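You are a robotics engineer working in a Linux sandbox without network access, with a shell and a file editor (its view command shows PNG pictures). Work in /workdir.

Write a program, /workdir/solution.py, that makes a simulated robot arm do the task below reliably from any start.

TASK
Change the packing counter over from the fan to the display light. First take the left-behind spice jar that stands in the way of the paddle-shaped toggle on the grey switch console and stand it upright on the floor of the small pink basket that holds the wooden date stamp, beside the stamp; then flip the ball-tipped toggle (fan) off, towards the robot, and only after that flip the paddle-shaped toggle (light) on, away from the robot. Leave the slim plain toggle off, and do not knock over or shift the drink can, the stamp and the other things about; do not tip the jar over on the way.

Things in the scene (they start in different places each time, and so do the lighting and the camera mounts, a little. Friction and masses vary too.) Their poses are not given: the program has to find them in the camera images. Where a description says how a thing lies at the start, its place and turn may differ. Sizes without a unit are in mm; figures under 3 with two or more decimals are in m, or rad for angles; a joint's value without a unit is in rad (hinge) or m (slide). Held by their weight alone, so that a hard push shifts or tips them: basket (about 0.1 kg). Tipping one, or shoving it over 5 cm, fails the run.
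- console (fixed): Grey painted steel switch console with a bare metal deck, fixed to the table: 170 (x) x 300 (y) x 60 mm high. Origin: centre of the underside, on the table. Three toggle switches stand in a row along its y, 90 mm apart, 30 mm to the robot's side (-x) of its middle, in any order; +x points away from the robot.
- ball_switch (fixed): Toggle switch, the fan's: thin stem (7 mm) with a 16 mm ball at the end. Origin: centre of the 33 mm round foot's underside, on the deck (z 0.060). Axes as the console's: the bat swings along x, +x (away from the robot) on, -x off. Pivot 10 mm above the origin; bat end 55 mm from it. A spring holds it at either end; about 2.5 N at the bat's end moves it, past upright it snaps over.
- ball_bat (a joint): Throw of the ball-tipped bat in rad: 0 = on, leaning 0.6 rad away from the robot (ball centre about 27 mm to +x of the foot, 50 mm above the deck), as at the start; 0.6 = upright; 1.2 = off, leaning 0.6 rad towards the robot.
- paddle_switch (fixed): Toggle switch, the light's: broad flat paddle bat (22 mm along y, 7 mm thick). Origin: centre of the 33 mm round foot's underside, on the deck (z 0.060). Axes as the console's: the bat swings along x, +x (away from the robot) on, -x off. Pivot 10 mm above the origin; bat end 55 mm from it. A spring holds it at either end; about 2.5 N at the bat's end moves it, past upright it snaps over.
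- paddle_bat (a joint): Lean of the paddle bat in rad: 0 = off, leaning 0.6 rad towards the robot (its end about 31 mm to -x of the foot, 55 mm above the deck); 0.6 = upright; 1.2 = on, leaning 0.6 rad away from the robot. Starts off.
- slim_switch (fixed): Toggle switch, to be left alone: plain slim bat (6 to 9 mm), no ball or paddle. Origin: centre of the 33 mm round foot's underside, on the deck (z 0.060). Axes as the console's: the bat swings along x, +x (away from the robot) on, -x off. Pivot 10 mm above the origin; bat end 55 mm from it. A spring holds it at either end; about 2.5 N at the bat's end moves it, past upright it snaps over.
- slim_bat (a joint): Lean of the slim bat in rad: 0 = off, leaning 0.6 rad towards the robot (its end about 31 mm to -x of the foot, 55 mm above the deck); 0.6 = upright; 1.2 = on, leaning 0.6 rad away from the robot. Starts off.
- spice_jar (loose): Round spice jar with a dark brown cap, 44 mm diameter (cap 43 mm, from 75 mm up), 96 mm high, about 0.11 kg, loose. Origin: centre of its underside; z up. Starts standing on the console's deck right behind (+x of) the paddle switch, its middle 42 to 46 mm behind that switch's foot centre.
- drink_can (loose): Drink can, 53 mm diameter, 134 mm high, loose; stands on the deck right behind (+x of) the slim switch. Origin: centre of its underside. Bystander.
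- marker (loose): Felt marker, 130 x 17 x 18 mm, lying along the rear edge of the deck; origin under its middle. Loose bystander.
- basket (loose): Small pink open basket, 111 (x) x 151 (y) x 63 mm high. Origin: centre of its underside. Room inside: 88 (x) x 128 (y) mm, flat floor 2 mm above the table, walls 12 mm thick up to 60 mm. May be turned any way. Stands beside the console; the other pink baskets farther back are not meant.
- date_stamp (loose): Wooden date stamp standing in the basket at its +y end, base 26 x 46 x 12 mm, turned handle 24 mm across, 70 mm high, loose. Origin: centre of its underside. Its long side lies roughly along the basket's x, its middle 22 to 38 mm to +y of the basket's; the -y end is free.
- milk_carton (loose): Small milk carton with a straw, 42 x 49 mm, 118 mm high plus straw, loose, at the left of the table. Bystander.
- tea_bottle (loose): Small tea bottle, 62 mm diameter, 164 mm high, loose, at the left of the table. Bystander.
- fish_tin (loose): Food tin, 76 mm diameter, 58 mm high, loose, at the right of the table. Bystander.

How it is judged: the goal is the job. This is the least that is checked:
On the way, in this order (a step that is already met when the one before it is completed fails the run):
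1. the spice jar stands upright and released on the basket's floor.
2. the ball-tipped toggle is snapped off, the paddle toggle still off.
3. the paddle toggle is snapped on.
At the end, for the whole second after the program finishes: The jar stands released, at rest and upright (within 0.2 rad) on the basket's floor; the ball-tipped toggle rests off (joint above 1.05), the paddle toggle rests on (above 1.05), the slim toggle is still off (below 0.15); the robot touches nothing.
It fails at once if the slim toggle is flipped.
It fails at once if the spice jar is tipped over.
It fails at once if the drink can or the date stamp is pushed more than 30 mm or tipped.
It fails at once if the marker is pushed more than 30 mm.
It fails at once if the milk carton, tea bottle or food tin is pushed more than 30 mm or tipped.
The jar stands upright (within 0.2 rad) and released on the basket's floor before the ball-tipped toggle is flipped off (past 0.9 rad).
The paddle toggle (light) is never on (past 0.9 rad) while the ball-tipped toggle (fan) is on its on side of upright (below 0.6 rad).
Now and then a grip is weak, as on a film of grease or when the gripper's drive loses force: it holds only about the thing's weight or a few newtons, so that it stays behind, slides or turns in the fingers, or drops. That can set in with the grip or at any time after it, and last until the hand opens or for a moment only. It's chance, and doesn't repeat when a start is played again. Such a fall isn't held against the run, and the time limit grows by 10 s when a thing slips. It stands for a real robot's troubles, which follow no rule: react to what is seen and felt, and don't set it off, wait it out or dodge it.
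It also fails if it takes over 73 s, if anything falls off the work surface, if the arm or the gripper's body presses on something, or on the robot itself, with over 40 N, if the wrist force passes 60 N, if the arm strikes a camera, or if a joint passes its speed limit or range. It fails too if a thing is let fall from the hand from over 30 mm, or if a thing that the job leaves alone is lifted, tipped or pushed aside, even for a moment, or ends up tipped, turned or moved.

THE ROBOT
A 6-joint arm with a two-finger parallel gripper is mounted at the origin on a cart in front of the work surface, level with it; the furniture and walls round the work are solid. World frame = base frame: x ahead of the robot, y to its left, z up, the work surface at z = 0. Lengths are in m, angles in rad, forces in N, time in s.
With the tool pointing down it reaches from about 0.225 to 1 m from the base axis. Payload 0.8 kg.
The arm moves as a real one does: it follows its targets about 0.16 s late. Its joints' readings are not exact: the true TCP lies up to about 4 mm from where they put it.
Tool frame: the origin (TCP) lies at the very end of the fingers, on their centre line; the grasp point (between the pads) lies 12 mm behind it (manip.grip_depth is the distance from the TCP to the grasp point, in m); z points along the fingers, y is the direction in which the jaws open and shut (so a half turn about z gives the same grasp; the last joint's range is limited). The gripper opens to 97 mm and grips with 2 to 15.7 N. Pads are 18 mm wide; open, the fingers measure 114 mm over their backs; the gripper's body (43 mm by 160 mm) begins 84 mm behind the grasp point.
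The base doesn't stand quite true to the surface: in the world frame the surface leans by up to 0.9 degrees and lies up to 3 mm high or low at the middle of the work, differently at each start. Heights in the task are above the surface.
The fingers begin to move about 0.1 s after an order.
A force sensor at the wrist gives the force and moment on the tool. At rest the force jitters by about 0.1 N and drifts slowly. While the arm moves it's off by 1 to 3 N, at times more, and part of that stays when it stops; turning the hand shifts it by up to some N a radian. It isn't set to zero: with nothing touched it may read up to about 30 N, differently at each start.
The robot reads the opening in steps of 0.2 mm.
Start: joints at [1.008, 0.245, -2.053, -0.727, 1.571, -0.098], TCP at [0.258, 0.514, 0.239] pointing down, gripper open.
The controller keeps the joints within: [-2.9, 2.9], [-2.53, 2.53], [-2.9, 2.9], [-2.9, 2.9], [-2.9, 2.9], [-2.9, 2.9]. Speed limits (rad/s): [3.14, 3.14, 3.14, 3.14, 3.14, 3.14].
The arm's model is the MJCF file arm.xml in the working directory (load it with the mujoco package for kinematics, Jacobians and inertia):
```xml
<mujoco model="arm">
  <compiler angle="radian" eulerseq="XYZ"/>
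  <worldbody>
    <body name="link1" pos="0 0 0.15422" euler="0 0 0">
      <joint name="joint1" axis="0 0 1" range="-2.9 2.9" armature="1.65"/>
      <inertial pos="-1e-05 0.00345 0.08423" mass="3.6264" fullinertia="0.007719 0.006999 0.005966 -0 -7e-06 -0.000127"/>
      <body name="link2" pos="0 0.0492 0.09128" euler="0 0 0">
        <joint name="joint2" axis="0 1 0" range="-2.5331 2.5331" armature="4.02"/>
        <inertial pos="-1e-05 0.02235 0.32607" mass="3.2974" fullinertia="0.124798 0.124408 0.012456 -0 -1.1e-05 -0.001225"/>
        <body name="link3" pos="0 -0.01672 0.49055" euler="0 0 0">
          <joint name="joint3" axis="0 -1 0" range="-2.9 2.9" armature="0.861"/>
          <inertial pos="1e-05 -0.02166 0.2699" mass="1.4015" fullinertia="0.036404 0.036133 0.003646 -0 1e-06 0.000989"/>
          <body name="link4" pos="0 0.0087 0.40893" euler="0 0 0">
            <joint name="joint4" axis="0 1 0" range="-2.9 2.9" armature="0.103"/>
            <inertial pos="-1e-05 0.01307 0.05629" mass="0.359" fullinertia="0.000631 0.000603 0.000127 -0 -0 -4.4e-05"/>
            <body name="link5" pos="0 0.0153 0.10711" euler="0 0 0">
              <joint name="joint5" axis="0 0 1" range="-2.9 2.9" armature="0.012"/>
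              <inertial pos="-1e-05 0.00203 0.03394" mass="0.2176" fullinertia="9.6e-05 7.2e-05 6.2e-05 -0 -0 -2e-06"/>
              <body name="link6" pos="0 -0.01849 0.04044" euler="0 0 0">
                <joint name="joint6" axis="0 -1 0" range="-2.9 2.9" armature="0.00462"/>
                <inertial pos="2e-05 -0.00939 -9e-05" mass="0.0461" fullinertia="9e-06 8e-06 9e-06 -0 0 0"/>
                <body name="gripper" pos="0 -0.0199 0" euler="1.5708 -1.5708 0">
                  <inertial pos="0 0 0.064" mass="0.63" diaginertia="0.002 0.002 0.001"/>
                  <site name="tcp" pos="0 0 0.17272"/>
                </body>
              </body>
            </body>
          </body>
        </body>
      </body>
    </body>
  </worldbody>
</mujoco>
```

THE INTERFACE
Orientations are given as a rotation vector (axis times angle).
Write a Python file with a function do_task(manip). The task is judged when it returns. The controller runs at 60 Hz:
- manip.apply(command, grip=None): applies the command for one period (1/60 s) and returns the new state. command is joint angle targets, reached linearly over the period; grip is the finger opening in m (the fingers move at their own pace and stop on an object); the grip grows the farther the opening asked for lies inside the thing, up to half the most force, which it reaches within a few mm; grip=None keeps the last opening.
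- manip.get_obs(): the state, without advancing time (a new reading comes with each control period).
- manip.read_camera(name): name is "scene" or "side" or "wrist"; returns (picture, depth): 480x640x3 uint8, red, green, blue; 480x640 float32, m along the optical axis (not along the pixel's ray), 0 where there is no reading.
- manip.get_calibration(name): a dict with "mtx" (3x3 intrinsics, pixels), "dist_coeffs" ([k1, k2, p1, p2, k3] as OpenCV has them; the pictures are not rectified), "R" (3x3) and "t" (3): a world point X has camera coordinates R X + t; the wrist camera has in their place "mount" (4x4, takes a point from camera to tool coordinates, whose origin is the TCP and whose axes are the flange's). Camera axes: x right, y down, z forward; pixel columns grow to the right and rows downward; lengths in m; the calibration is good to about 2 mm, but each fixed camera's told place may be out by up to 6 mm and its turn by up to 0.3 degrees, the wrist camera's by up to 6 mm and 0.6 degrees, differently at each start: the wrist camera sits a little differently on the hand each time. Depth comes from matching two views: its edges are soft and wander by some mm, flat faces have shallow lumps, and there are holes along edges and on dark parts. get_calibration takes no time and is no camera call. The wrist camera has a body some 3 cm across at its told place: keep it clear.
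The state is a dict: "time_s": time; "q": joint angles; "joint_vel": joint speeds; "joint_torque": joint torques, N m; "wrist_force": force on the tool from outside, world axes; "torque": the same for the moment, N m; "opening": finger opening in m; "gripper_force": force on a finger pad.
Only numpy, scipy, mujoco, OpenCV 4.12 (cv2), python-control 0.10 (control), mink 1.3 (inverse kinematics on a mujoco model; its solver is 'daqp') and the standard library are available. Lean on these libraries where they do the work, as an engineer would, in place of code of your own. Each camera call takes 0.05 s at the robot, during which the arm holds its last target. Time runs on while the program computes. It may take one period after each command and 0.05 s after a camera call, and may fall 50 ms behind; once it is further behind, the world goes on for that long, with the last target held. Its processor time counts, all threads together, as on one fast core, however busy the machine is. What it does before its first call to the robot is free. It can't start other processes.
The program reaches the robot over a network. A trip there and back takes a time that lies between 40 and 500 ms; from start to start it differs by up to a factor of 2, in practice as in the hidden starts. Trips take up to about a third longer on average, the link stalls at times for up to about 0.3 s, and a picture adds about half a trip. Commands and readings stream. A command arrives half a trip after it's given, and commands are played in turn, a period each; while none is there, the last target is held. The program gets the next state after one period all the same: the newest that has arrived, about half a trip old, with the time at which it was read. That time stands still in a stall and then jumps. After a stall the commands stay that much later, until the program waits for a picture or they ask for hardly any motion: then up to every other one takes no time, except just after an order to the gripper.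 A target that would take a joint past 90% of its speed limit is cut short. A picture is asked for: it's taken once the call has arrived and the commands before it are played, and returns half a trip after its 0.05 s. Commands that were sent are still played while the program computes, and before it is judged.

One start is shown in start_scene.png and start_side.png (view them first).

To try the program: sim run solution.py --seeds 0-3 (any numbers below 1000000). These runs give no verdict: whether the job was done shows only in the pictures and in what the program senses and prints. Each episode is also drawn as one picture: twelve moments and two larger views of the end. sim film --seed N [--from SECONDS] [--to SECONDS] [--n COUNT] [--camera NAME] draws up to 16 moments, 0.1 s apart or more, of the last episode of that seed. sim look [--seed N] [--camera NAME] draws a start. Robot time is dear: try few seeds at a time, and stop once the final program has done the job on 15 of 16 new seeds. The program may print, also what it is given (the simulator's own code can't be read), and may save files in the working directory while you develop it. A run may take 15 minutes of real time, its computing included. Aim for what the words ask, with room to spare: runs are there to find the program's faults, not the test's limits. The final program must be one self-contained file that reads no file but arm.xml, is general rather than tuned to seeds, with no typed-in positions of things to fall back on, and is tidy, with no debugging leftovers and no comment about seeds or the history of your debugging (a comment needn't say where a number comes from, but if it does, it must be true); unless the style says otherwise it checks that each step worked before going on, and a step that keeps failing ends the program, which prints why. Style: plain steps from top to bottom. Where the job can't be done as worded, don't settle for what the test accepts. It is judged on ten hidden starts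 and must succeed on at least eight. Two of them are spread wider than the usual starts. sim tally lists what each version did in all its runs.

View /workdir/start_scene.png

View /workdir/start_side.png

```bash
cd /workdir; ls -la; cat arm.xml | head -5; sim --help; sim run --help; sim look --help; sim film --help; nproc; python -V
```

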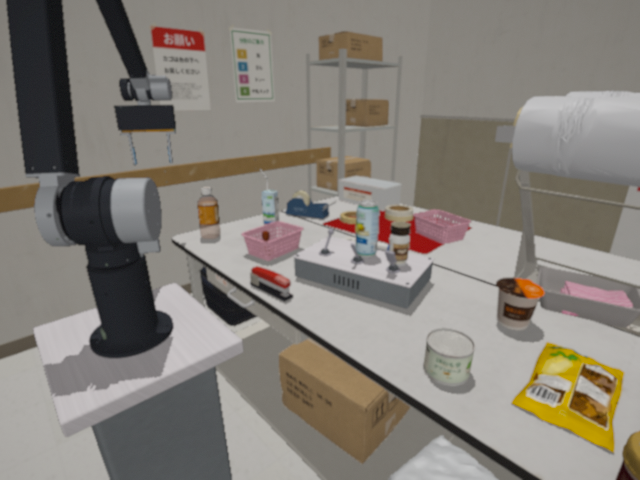

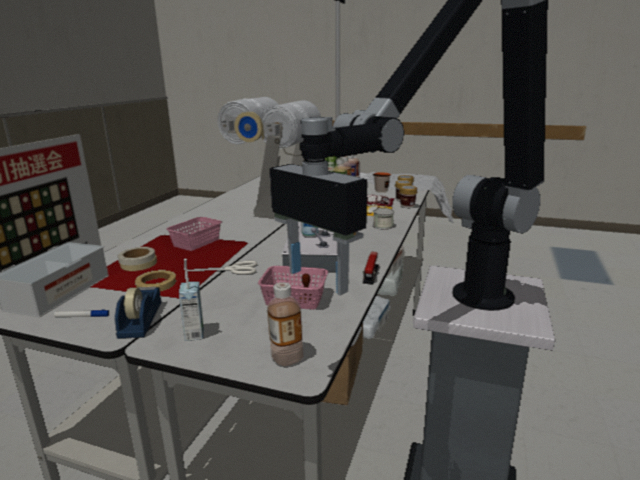

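```text
total 820
drwxr-xr-x  3 agent agent   4096 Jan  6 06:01 .
drwxr-xr-x 23 root  root    4096 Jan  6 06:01 ..
-rw-r--r--  1 agent agent   2066 Jan  1  1970 arm.xml
drwxr-xr-x  2 agent agent   4096 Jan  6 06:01 pics
-rw-r--r--  1 agent agent 357217 Jan  1  1970 start_scene.png
-rw-r--r--  1 agent agent 459190 Jan  1  1970 start_side.png
<mujoco model="arm">
  <compiler angle="radian" eulerseq="XYZ"/>
  <worldbody>
    <body name="link1" pos="0 0 0.15422" euler="0 0 0">
      <joint name="joint1" axis="0 0 1" range="-2.9 2.9" armature="1.65"/>
usage: sim [-h] {run,look,film,tally} ...

positional arguments:
  {run,look,film,tally}

options:
  -h, --help            show this help message and exit
usage: sim run [-h] [--seeds SEEDS] [--film] program

positional arguments:
  program

options:
  -h, --help     show this help message and exit
  --seeds SEEDS
  --film
usage: sim look [-h] [--seed SEED] [--camera CAMERA]

options:
  -h, --help       show this help message and exit
  --seed SEED
  --camera CAMERA
usage: sim film [-h] [--seed SEED] [--from START] [--to STOP] [--n N]
                [--camera CAMERA]

options:
  -h, --help       show this help message and exit
  --seed SEED
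  --from START
  --to STOP
  --n N
  --camera CAMERA
4
Python 3.13.15
```

```bash
cd /workdir; for s in 1 2 3 4; do sim look --seed $s --camera scene; done; sim look --seed 1 --camera wrist; ls pics; sim tally
```

```text
picture: /workdir/pics/look_1.png
picture: /workdir/pics/look_2.png
picture: /workdir/pics/look_3.png
picture: /workdir/pics/look_4.png
picture: /workdir/pics/look_5.png
look_1.png
look_2.png
look_3.png
look_4.png
look_5.png
no runs yet
```

```bash
cd /workdir; python -c "
import cv2,numpy as np
I=[cv2.imread(f'pics/look_{i}.png') for i in range(1,6)]
print([i.shape for i in I])
cv2.imwrite('m.png',np.vstack([np.hstack(I[:2]),np.hstack(I[2:4])]))"
```

View /workdir/m.png

View /workdir/pics/look_5.png

```text
[(480, 640, 3), (480, 640, 3), (480, 640, 3), (480, 640, 3), (480, 640, 3)]
```

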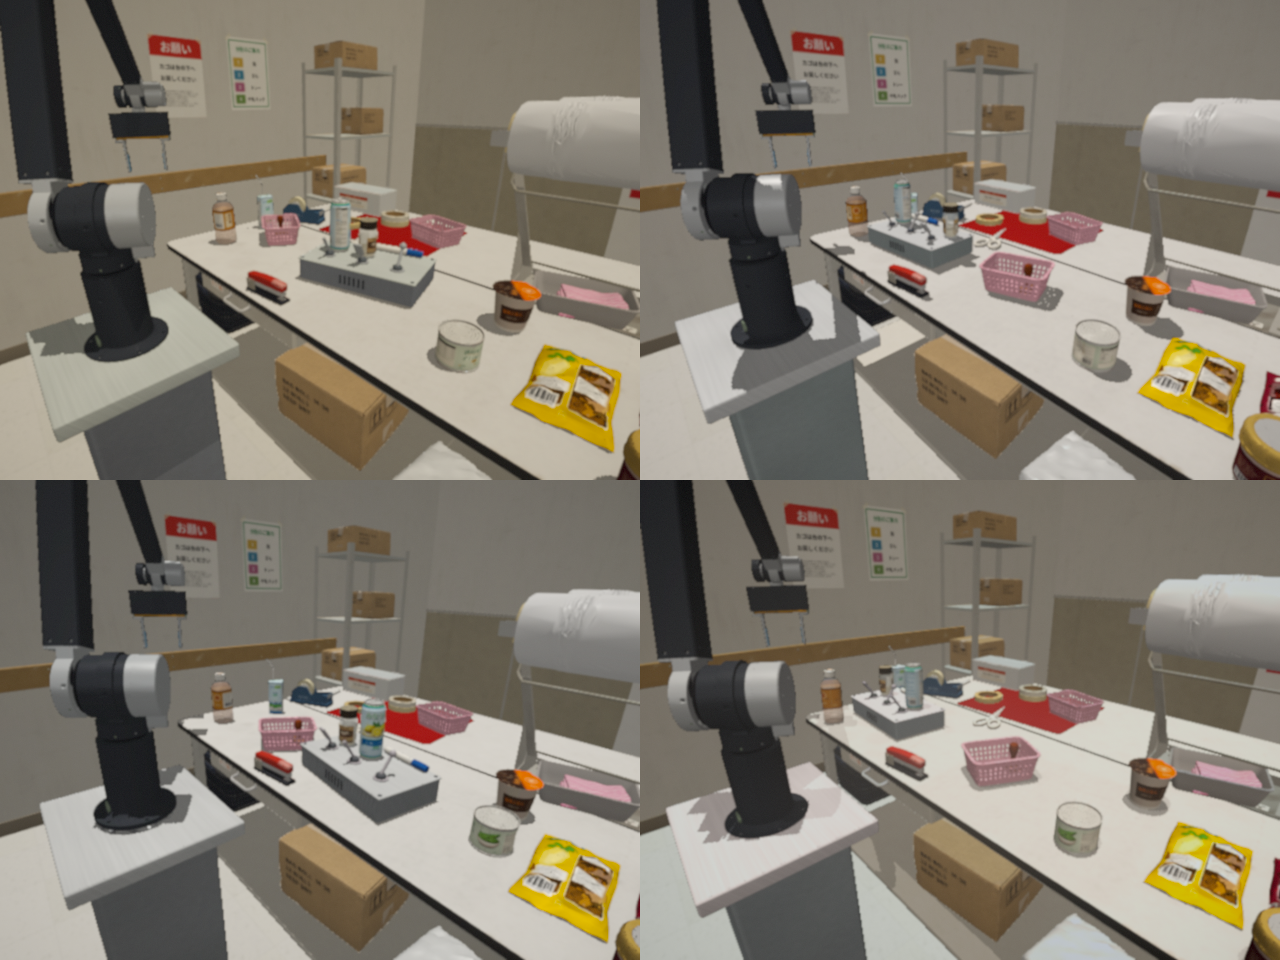

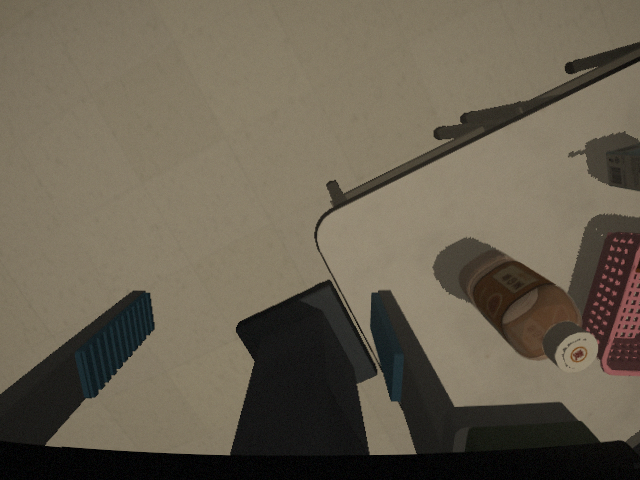

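```bash
cd /workdir; mkdir -p data; cat > probe0.py <<'E'
import numpy as np, pickle, mujoco
def do_task(manip):
    np.set_printoptions(precision=4,suppress=True)
    for n in ['scene','side','wrist']: print(n, manip.get_calibration(n))
    print(manip.get_obs(), manip.grip_depth, [a for a in dir(manip) if a[0]!='_'])
    m=mujoco.MjModel.from_xml_path('arm.xml'); d=mujoco.MjData(m); d.qpos[:]=manip.get_obs()['q']; mujoco.mj_forward(m,d); print(d.site_xpos,d.site_xmat.reshape(3,3))
    D={n:(manip.read_camera(n),manip.get_calibration(n)) for n in ['scene','side','wrist']}
    print(manip.get_obs()['time_s'])
    pickle.dump(D,open('data/p0.pkl','wb'))
E
sim run probe0.py --seeds 1
```

```text
seed 1: ran (1.72 s)
  peaks (forces smoothed over 0.04 s; joint_speed as a share of its limit): {'wrist_N': 0.02, 'joint_speed': 0.0}
  printed:
    scene {'mtx': array([[368.0839,   0.    , 320.0946],
           [  0.    , 368.0839, 245.1508],
           [  0.    ,   0.    ,   1.    ]]), 'dist_coeffs': array([-0.0402,  0.    ,  0.    ,  0.    ,  0.    ]), 'R': array([[ 0.7329, -0.6803, -0.012 ],
           [-0.2487, -0.2514, -0.9354],
           [ 0.6333,  0.6885, -0.3534]]), 't': array([-0.3714,  0.1817,  0.6967])}
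    side {'mtx': array([[464.9847,   0.    , 314.9397],
           [  0.    , 464.9847, 238.4719],
           [  0.    ,   0.    ,   1.    ]]), 'dist_coeffs': array([0.0008, 0.    , 0.    , 0.    , 0.    ]), 'R': array([[-0.9463, -0.3233,  0.0049],
           [-0.1233,  0.3469, -0.9298],
           [ 0.2989, -0.8804, -0.3681]]), 't': array([0.4259, 0.1283, 1.1974])}
    wrist {'mtx': array([[375.5359,   0.    , 318.6817],
           [  0.    , 375.5359, 241.1173],
           [  0.    ,   0.    ,   1.    ]]), 'dist_coeffs': array([-0.0819,  0.    ,  0.    ,  0.    ,  0.    ]), 'mount': array([[-0.0006, -0.9684, -0.2493,  0.0681],
           [ 1.    , -0.0009,  0.0013,  0.0215],
           [-0.0015, -0.2493,  0.9684, -0.1536],
           [ 0.    ,  0.    ,  0.    ,  1.    ]])}
    {'time_s': 0.0, 'q': array([ 1.0076,  0.2458, -2.0532, -0.7262,  1.5708, -0.0984]), 'joint_vel': array([-0.0002,  0.0001, -0.0003, -0.0005,  0.0009,  0.0004]), 'joint_torque': array([ -0.1504, -18.4035,   8.0209,  -1.507 ,   0.0069,   0.0147]), 'wrist_force': array([ 0.9034, -5.7334, -2.6041]), 'torque': array([-0.0532,  0.0305, -0.0733]), 'gripper_force': 0.0, 'opening': 0.096558} 0.0115 ['Unreachable', 'apply', 'get_calibration', 'get_obs', 'grip_depth', 'read_camera']
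    [[0.2574 0.5135 0.2377]] [[ 0.4482  0.8939 -0.0011]
     [ 0.8939 -0.4482 -0.0017]
     [-0.0021 -0.0002 -1.    ]]
    0.3917
1 run
```

```bash
cd /workdir; cat > probe1.py <<'E'
import numpy as np, pickle, mujoco, time
from scipy.spatial.transform import Rotation as Rot
m=mujoco.MjModel.from_xml_path('arm.xml'); d=mujoco.MjData(m)
def fk(q):
    d.qpos[:]=q; mujoco.mj_kinematics(m,d); T=np.eye(4); T[:3,3]=d.site_xpos[0]; T[:3,:3]=d.site_xmat[0].reshape(3,3); return T
def ik(p,R,q):
    q=q.copy(); J=np.zeros((6,6))
    for i in range(50):
        T=fk(q); mujoco.mj_comPos(m,d); mujoco.mj_jacSite(m,d,J[:3],J[3:],0)
        e=np.r_[p-T[:3,3],Rot.from_matrix(R@T[:3,:3].T).as_rotvec()]
        if abs(e).max()<1e-6: break
        s=np.linalg.solve(J.T@J+1e-5*np.eye(6),J.T@e); q+=s*min(1,.3/abs(s).max())
    return q
def down(y): 
    c,s=np.cos(y),np.sin(y); return np.array([[c,s,0],[s,-c,0],[0,0,-1]])
def do_task(manip):
    q=manip.get_obs()['q'].copy(); out=[]
    def snap(n): 
        im,de=manip.read_camera(n); o=manip.get_obs(); out.append(dict(n=n,im=im,de=de,cal=manip.get_calibration(n),T=fk(o['q']),o=o))
    snap('scene')
    for p,y,T in [((.42,.30,.30),0,2),((.45,0.15,.36),0,1.),((.42,0.0,.30),0,1.)]:
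        q1=ik(np.array(p),down(y),q); n=int(T*60)
        for i in range(1,n+1):
            s=i/n; manip.apply(q+(q1-q)*(10*s**3-15*s**4+6*s**5))
        q=q1
        for i in range(30): manip.apply(q)
        snap('wrist'); print(np.round(q,2),out[-1]['o']['time_s'],np.round(out[-1]['o']['q']-q,4))
    snap('side')
    pickle.dump(out,open('data/s_%d.pkl'%(time.time()*1000),'wb'))
E
sim run probe1.py --seeds 1-3; ls data
```

```text
seed 1: ran (7.5 s)
  peaks (forces smoothed over 0.04 s; joint_speed as a share of its limit): {'wrist_N': 0.86, 'joint_speed': 0.19}
  printed:
    [ 0.51  0.05 -2.1  -0.58  1.57  0.51] 2.7583 [0.0002 0.0001 0.     0.     0.     0.    ]
    [ 0.2  -0.11 -2.08 -0.41  1.57  0.2 ] 4.3917 [ 0.0005  0.0004 -0.0004  0.      0.      0.0001]
    [-0.13 -0.16 -2.29 -0.56  1.57 -0.13] 6.025 [ 0.0005  0.      0.0004  0.0001  0.     -0.    ]
seed 2: ran (7.5 s, 0.11 s of it while the program computed)
  peaks (forces smoothed over 0.04 s; joint_speed as a share of its limit): {'wrist_N': 0.85, 'joint_speed': 0.19}
  printed:
    [ 0.51  0.05 -2.1  -0.58  1.57  0.51] 2.825 [ 0.0002  0.0001  0.0001 -0.      0.      0.    ]
    [ 0.2  -0.11 -2.08 -0.41  1.57  0.2 ] 4.4417 [ 0.0005  0.0004 -0.0004  0.      0.      0.0001]
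    [-0.13 -0.16 -2.29 -0.56  1.57 -0.13] 6.0667 [ 0.0005  0.      0.0004  0.0001  0.     -0.    ]
seed 3: ran (7.58 s, 0.12 s of it while the program computed)
  peaks (forces smoothed over 0.04 s; joint_speed as a share of its limit): {'wrist_N': 0.86, 'joint_speed': 0.19}
  printed:
    [ 0.51  0.05 -2.1  -0.58  1.57  0.51] 2.85 [ 0.0002  0.0001  0.     -0.      0.      0.    ]
    [ 0.2  -0.11 -2.08 -0.41  1.57  0.2 ] 4.4917 [ 0.0005  0.0004 -0.0004  0.      0.      0.0001]
    [-0.13 -0.16 -2.29 -0.56  1.57 -0.13] 6.125 [ 0.0005  0.      0.0004  0.0001  0.     -0.    ]
seed 1 drawn, picture: /workdir/pics/film_4_1.png
seed 2 drawn, picture: /workdir/pics/film_4_2.png
seed 3 drawn, picture: /workdir/pics/film_4_3.png
3 run
p0.pkl
s_1799215517920.pkl
s_1799215517964.pkl
s_1799215518004.pkl
```

```bash
cd /workdir; cat > v.py <<'E'
import numpy as np,cv2,pickle,glob
def cloud(s):
    c=s['cal']; u,v=np.meshgrid(np.arange(640.),np.arange(480.))
    r=cv2.undistortPoints(np.stack([u,v],-1).reshape(-1,1,2),c['mtx'],c['dist_coeffs']).reshape(480,640,2)
    P=np.dstack([r,np.ones((480,640))])*s['de'][...,None]
    if 'mount' in c: T=s['T']@c['mount']; return P@T[:3,:3].T+T[:3,3]
    return (P-c['t'])@c['R']
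def hcol(s,lo=-.02,hi=.2):
    z=cloud(s)[...,2]; h=cv2.applyColorMap(np.uint8(np.clip((z-lo)/(hi-lo),0,1)*255),cv2.COLORMAP_TURBO); h[s['de']==0]=0; return h
if __name__=='__main__':
  for k,f in enumerate(sorted(glob.glob('data/s_*'))):
    D=pickle.load(open(f,'rb'))
    cv2.imwrite(f'm{k}.png',np.vstack([np.hstack([s['im'][...,::-1] for s in D[1:4]]),np.hstack([hcol(s) for s in D[1:4]])]))
E
python v.py
```

View /workdir/m0.png

View /workdir/m1.png

View /workdir/m2.png

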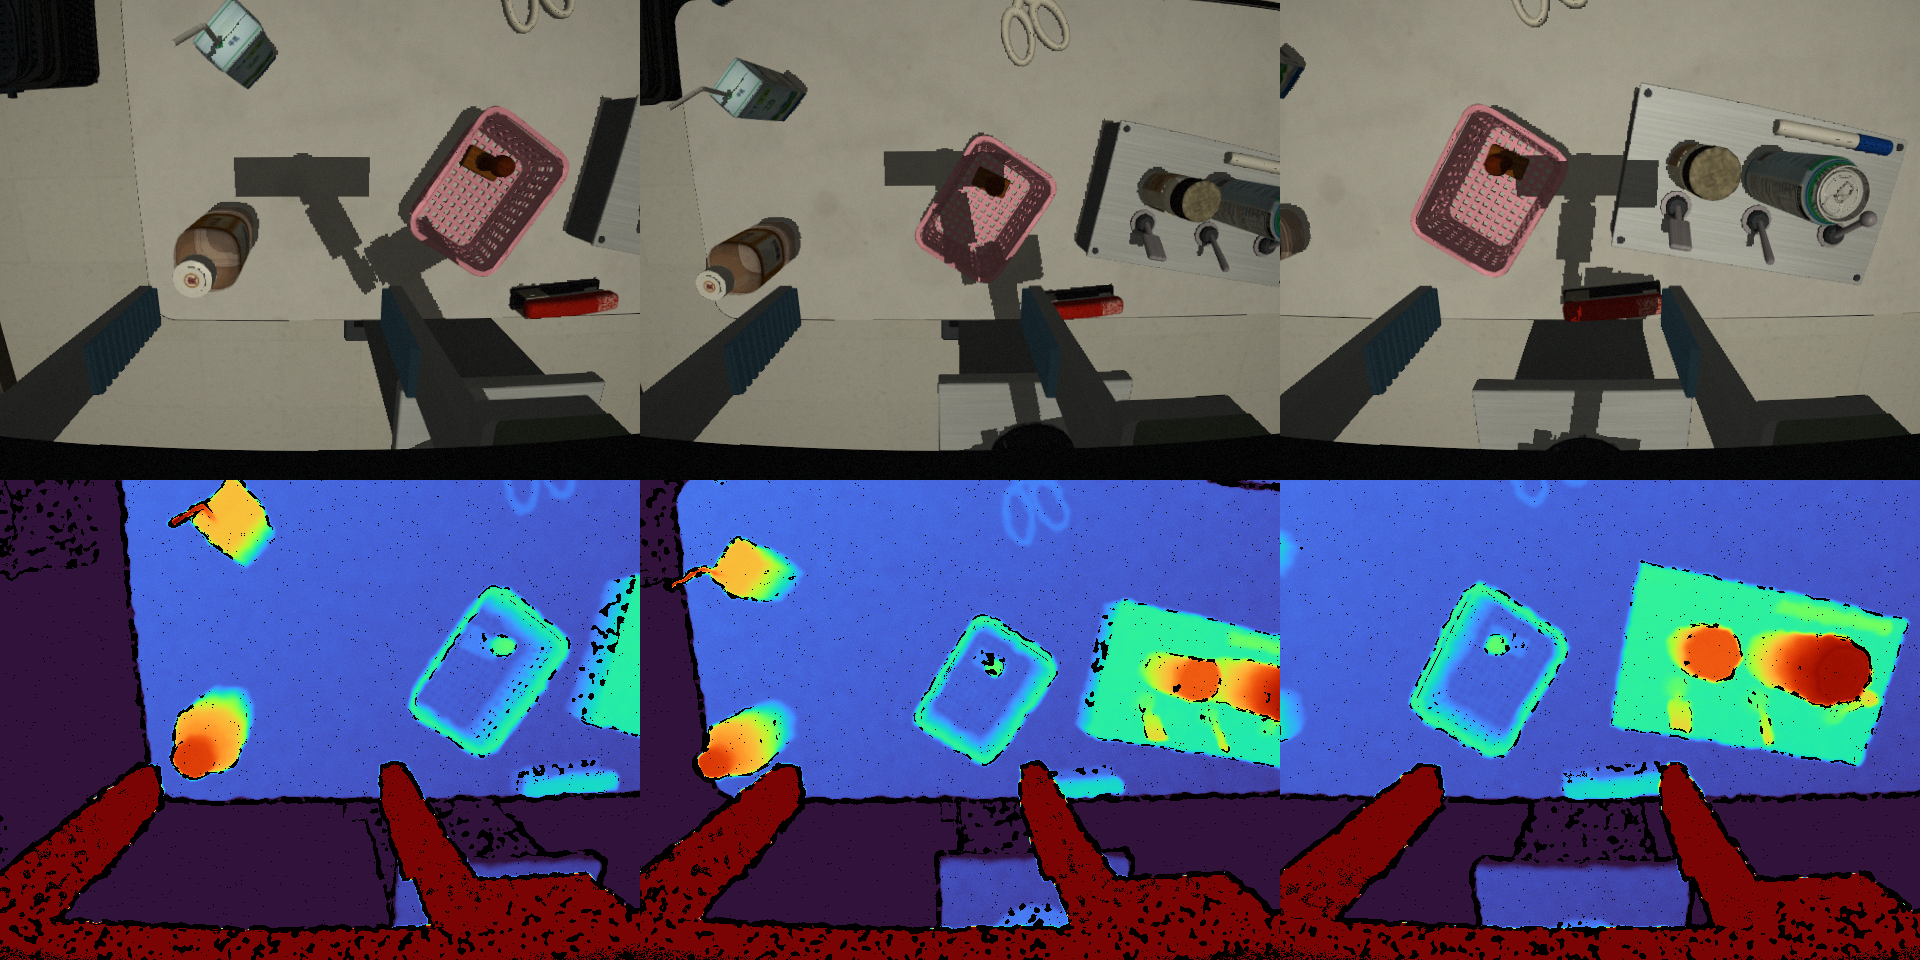

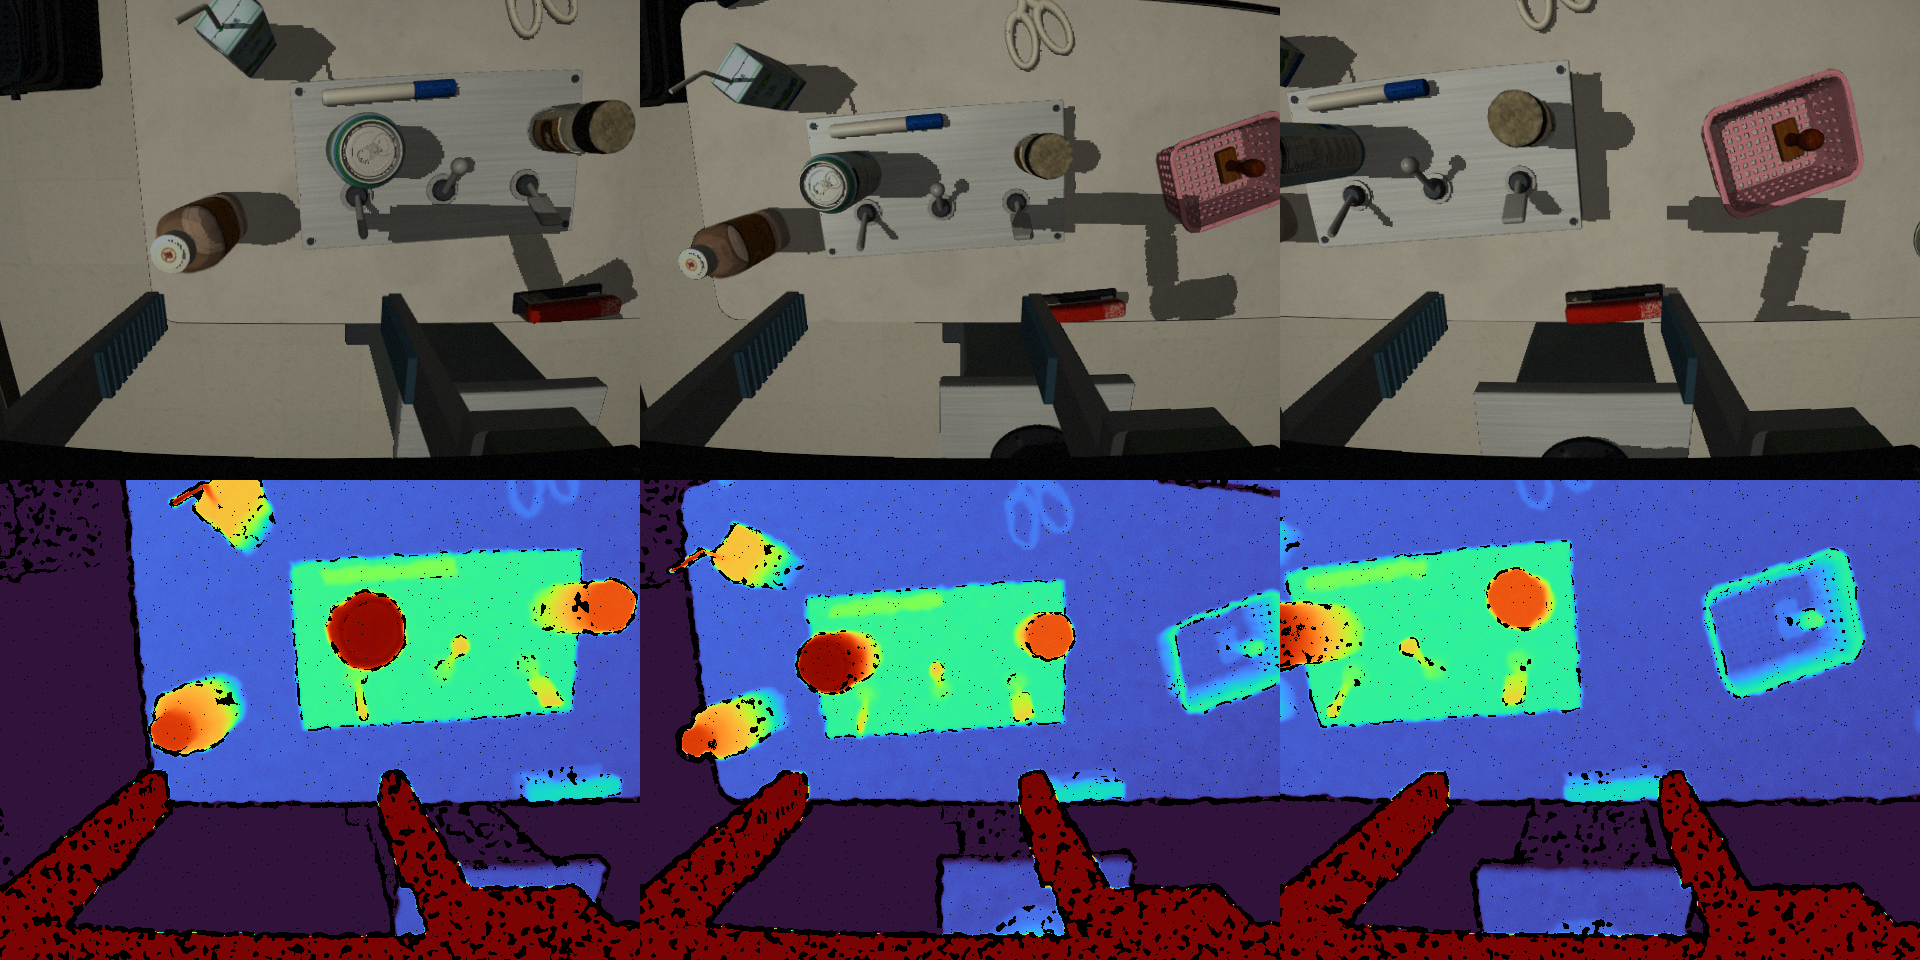

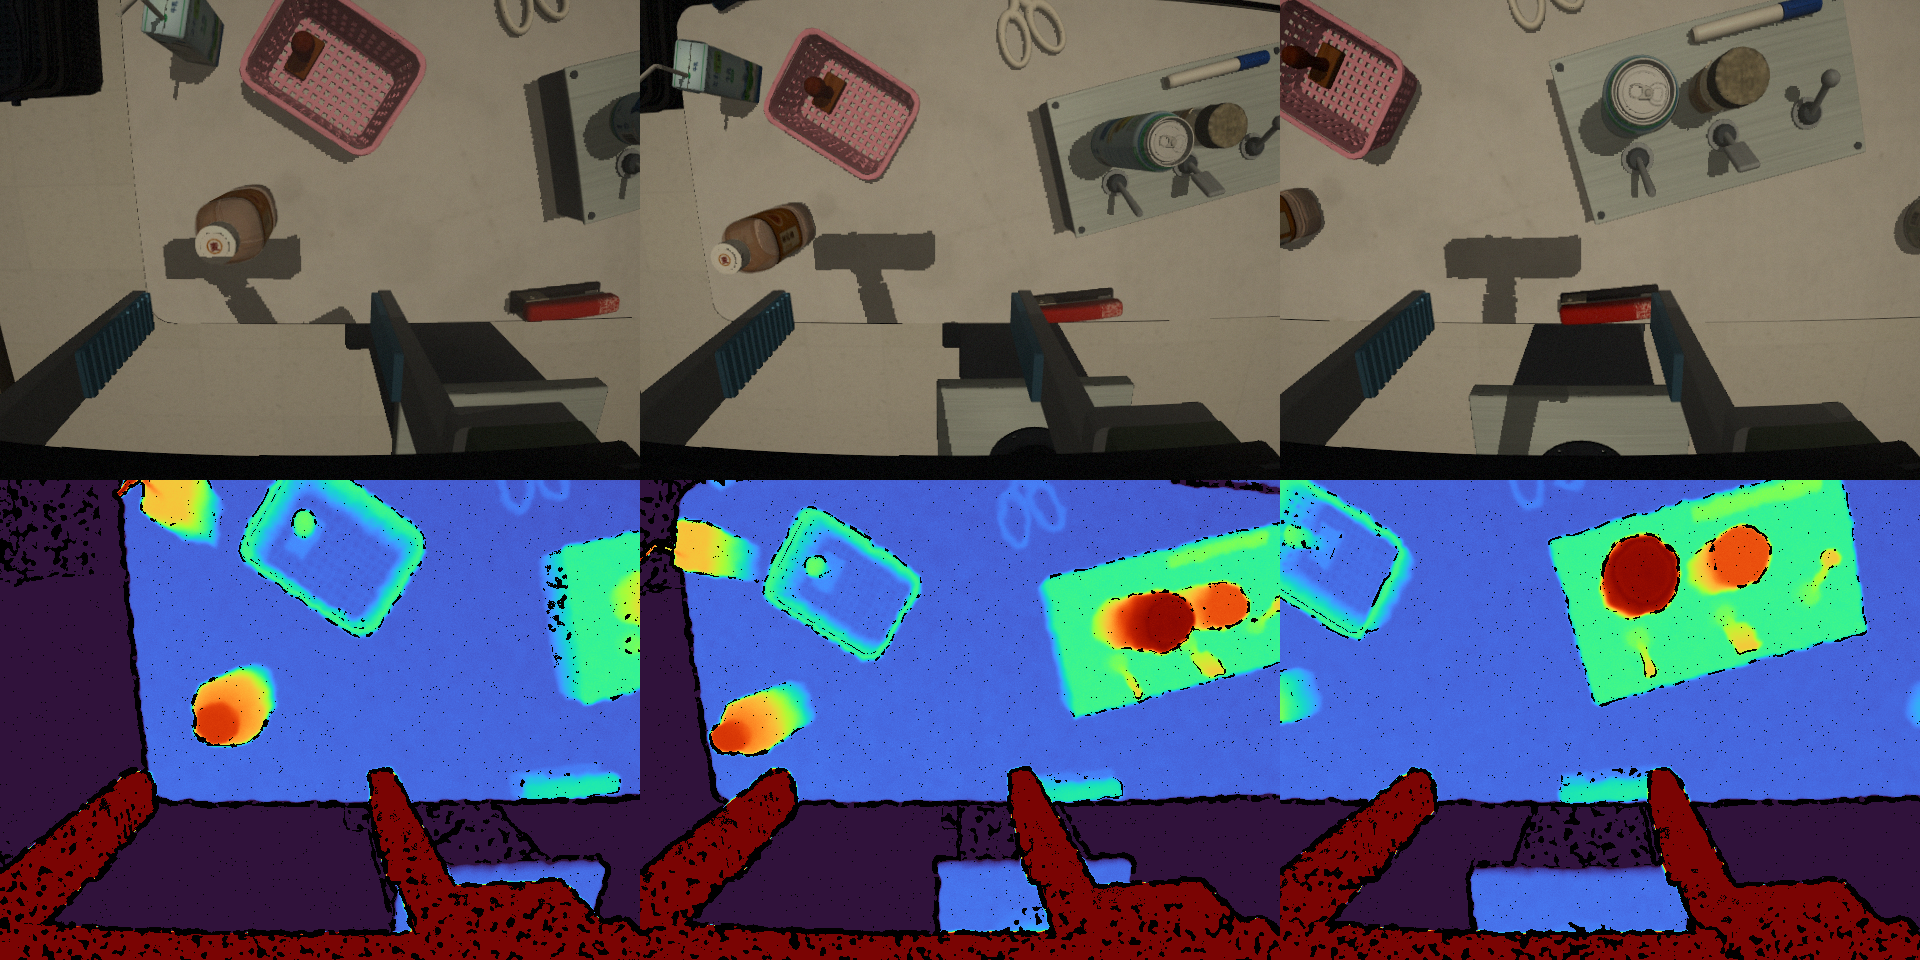

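```bash
cd /workdir; cat > f.py <<'E'
from v import *
np.set_printoptions(precision=4,suppress=True)
rows=[];cr=[]
for k,f in enumerate(sorted(glob.glob('data/s_*'))):
    D=pickle.load(open(f,'rb')); s=dict(D[2]); print(s['cal']['mount'],s['cal']['mtx'][[0,0,1],[0,2,2]],s['o']['opening']); s['T']=np.eye(4)
    P=cloud(s); ok=(s['de']>0)&(P[...,2]<0.02); p=P[ok]; c=s['im'][ok][:,::-1]
    ims=[]
    for a,b in [(1,2),(0,2),(1,0)]:
        im=np.full((500,640,3),255,np.uint8)
        oy=80 if b==2 else 250
        for g in range(-100,101,10):
            cv2.line(im,(320+g*4,0),(320+g*4,500),(200,200,200) if g else (0,0,255)); cv2.line(im,(0,oy+g*4),(640,oy+g*4),(200,200,200) if g else (0,0,255))
        u=(320+p[:,a]*4000).astype(int); v=(oy-p[:,b]*4000).astype(int); g=(u>=0)&(u<640)&(v>=0)&(v<500)
        im[v[g],u[g]]=np.clip(c[g]*2.,0,255); ims.append(im)
    rows.append(np.hstack(ims))
    cr.append(cv2.resize(np.clip(s['im'][270:480,:,::-1]*2.,0,255).astype(np.uint8),None,fx=2.5,fy=2.5,interpolation=cv2.INTER_CUBIC))
    for s in D[1:4]:
        P=cloud(s); p=P[(s['de']>0)&(abs(P[...,2])<.015)&(P[...,0]>.33)]
        for i in range(4):
            A=np.c_[p[:,:2]-[.5,.1],np.ones(len(p))]; w=np.linalg.lstsq(A,p[:,2],rcond=None)[0]; r=A@w-p[:,2]; p=p[abs(r)<2.5*r.std()]
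        print(w,r.std())
cv2.imwrite('m.png',np.vstack(rows));cv2.imwrite('m0.png',np.vstack(cr[:2]))
E
python f.py
```

View /workdir/m.png

View /workdir/m0.png

```text
[[-0.0006 -0.9684 -0.2493  0.0681]
 [ 1.     -0.0009  0.0013  0.0215]
 [-0.0015 -0.2493  0.9684 -0.1536]
 [ 0.      0.      0.      1.    ]] [375.5359 318.6817 241.1173] 0.096558
[0.0141 0.0116 0.0023] 0.0009707463637648841
[0.0155 0.0111 0.0035] 0.0010524405811183175
[0.0162 0.0098 0.0041] 0.0009786483460095623
[[-0.0006 -0.9684 -0.2493  0.0681]
 [ 1.     -0.0009  0.0013  0.0215]
 [-0.0015 -0.2493  0.9684 -0.1536]
 [ 0.      0.      0.      1.    ]] [375.5359 318.6817 241.1173] 0.096558
[0.0055 0.0088 0.0031] 0.0009185562511269942
[0.0069 0.0078 0.0028] 0.0010494928615720296
[0.0079 0.0066 0.0022] 0.0009668738555714098
[[-0.0006 -0.9684 -0.2493  0.0681]
 [ 1.     -0.0009  0.0013  0.0215]
 [-0.0015 -0.2493  0.9684 -0.1536]
 [ 0.      0.      0.      1.    ]] [375.5359 318.6817 241.1173] 0.096558
[-0.0114  0.0046  0.0049] 0.0009868347818885682
[-0.0106  0.0039  0.0061] 0.0010605586170925748
[-0.0097  0.0025  0.006 ] 0.000932816418500362
```

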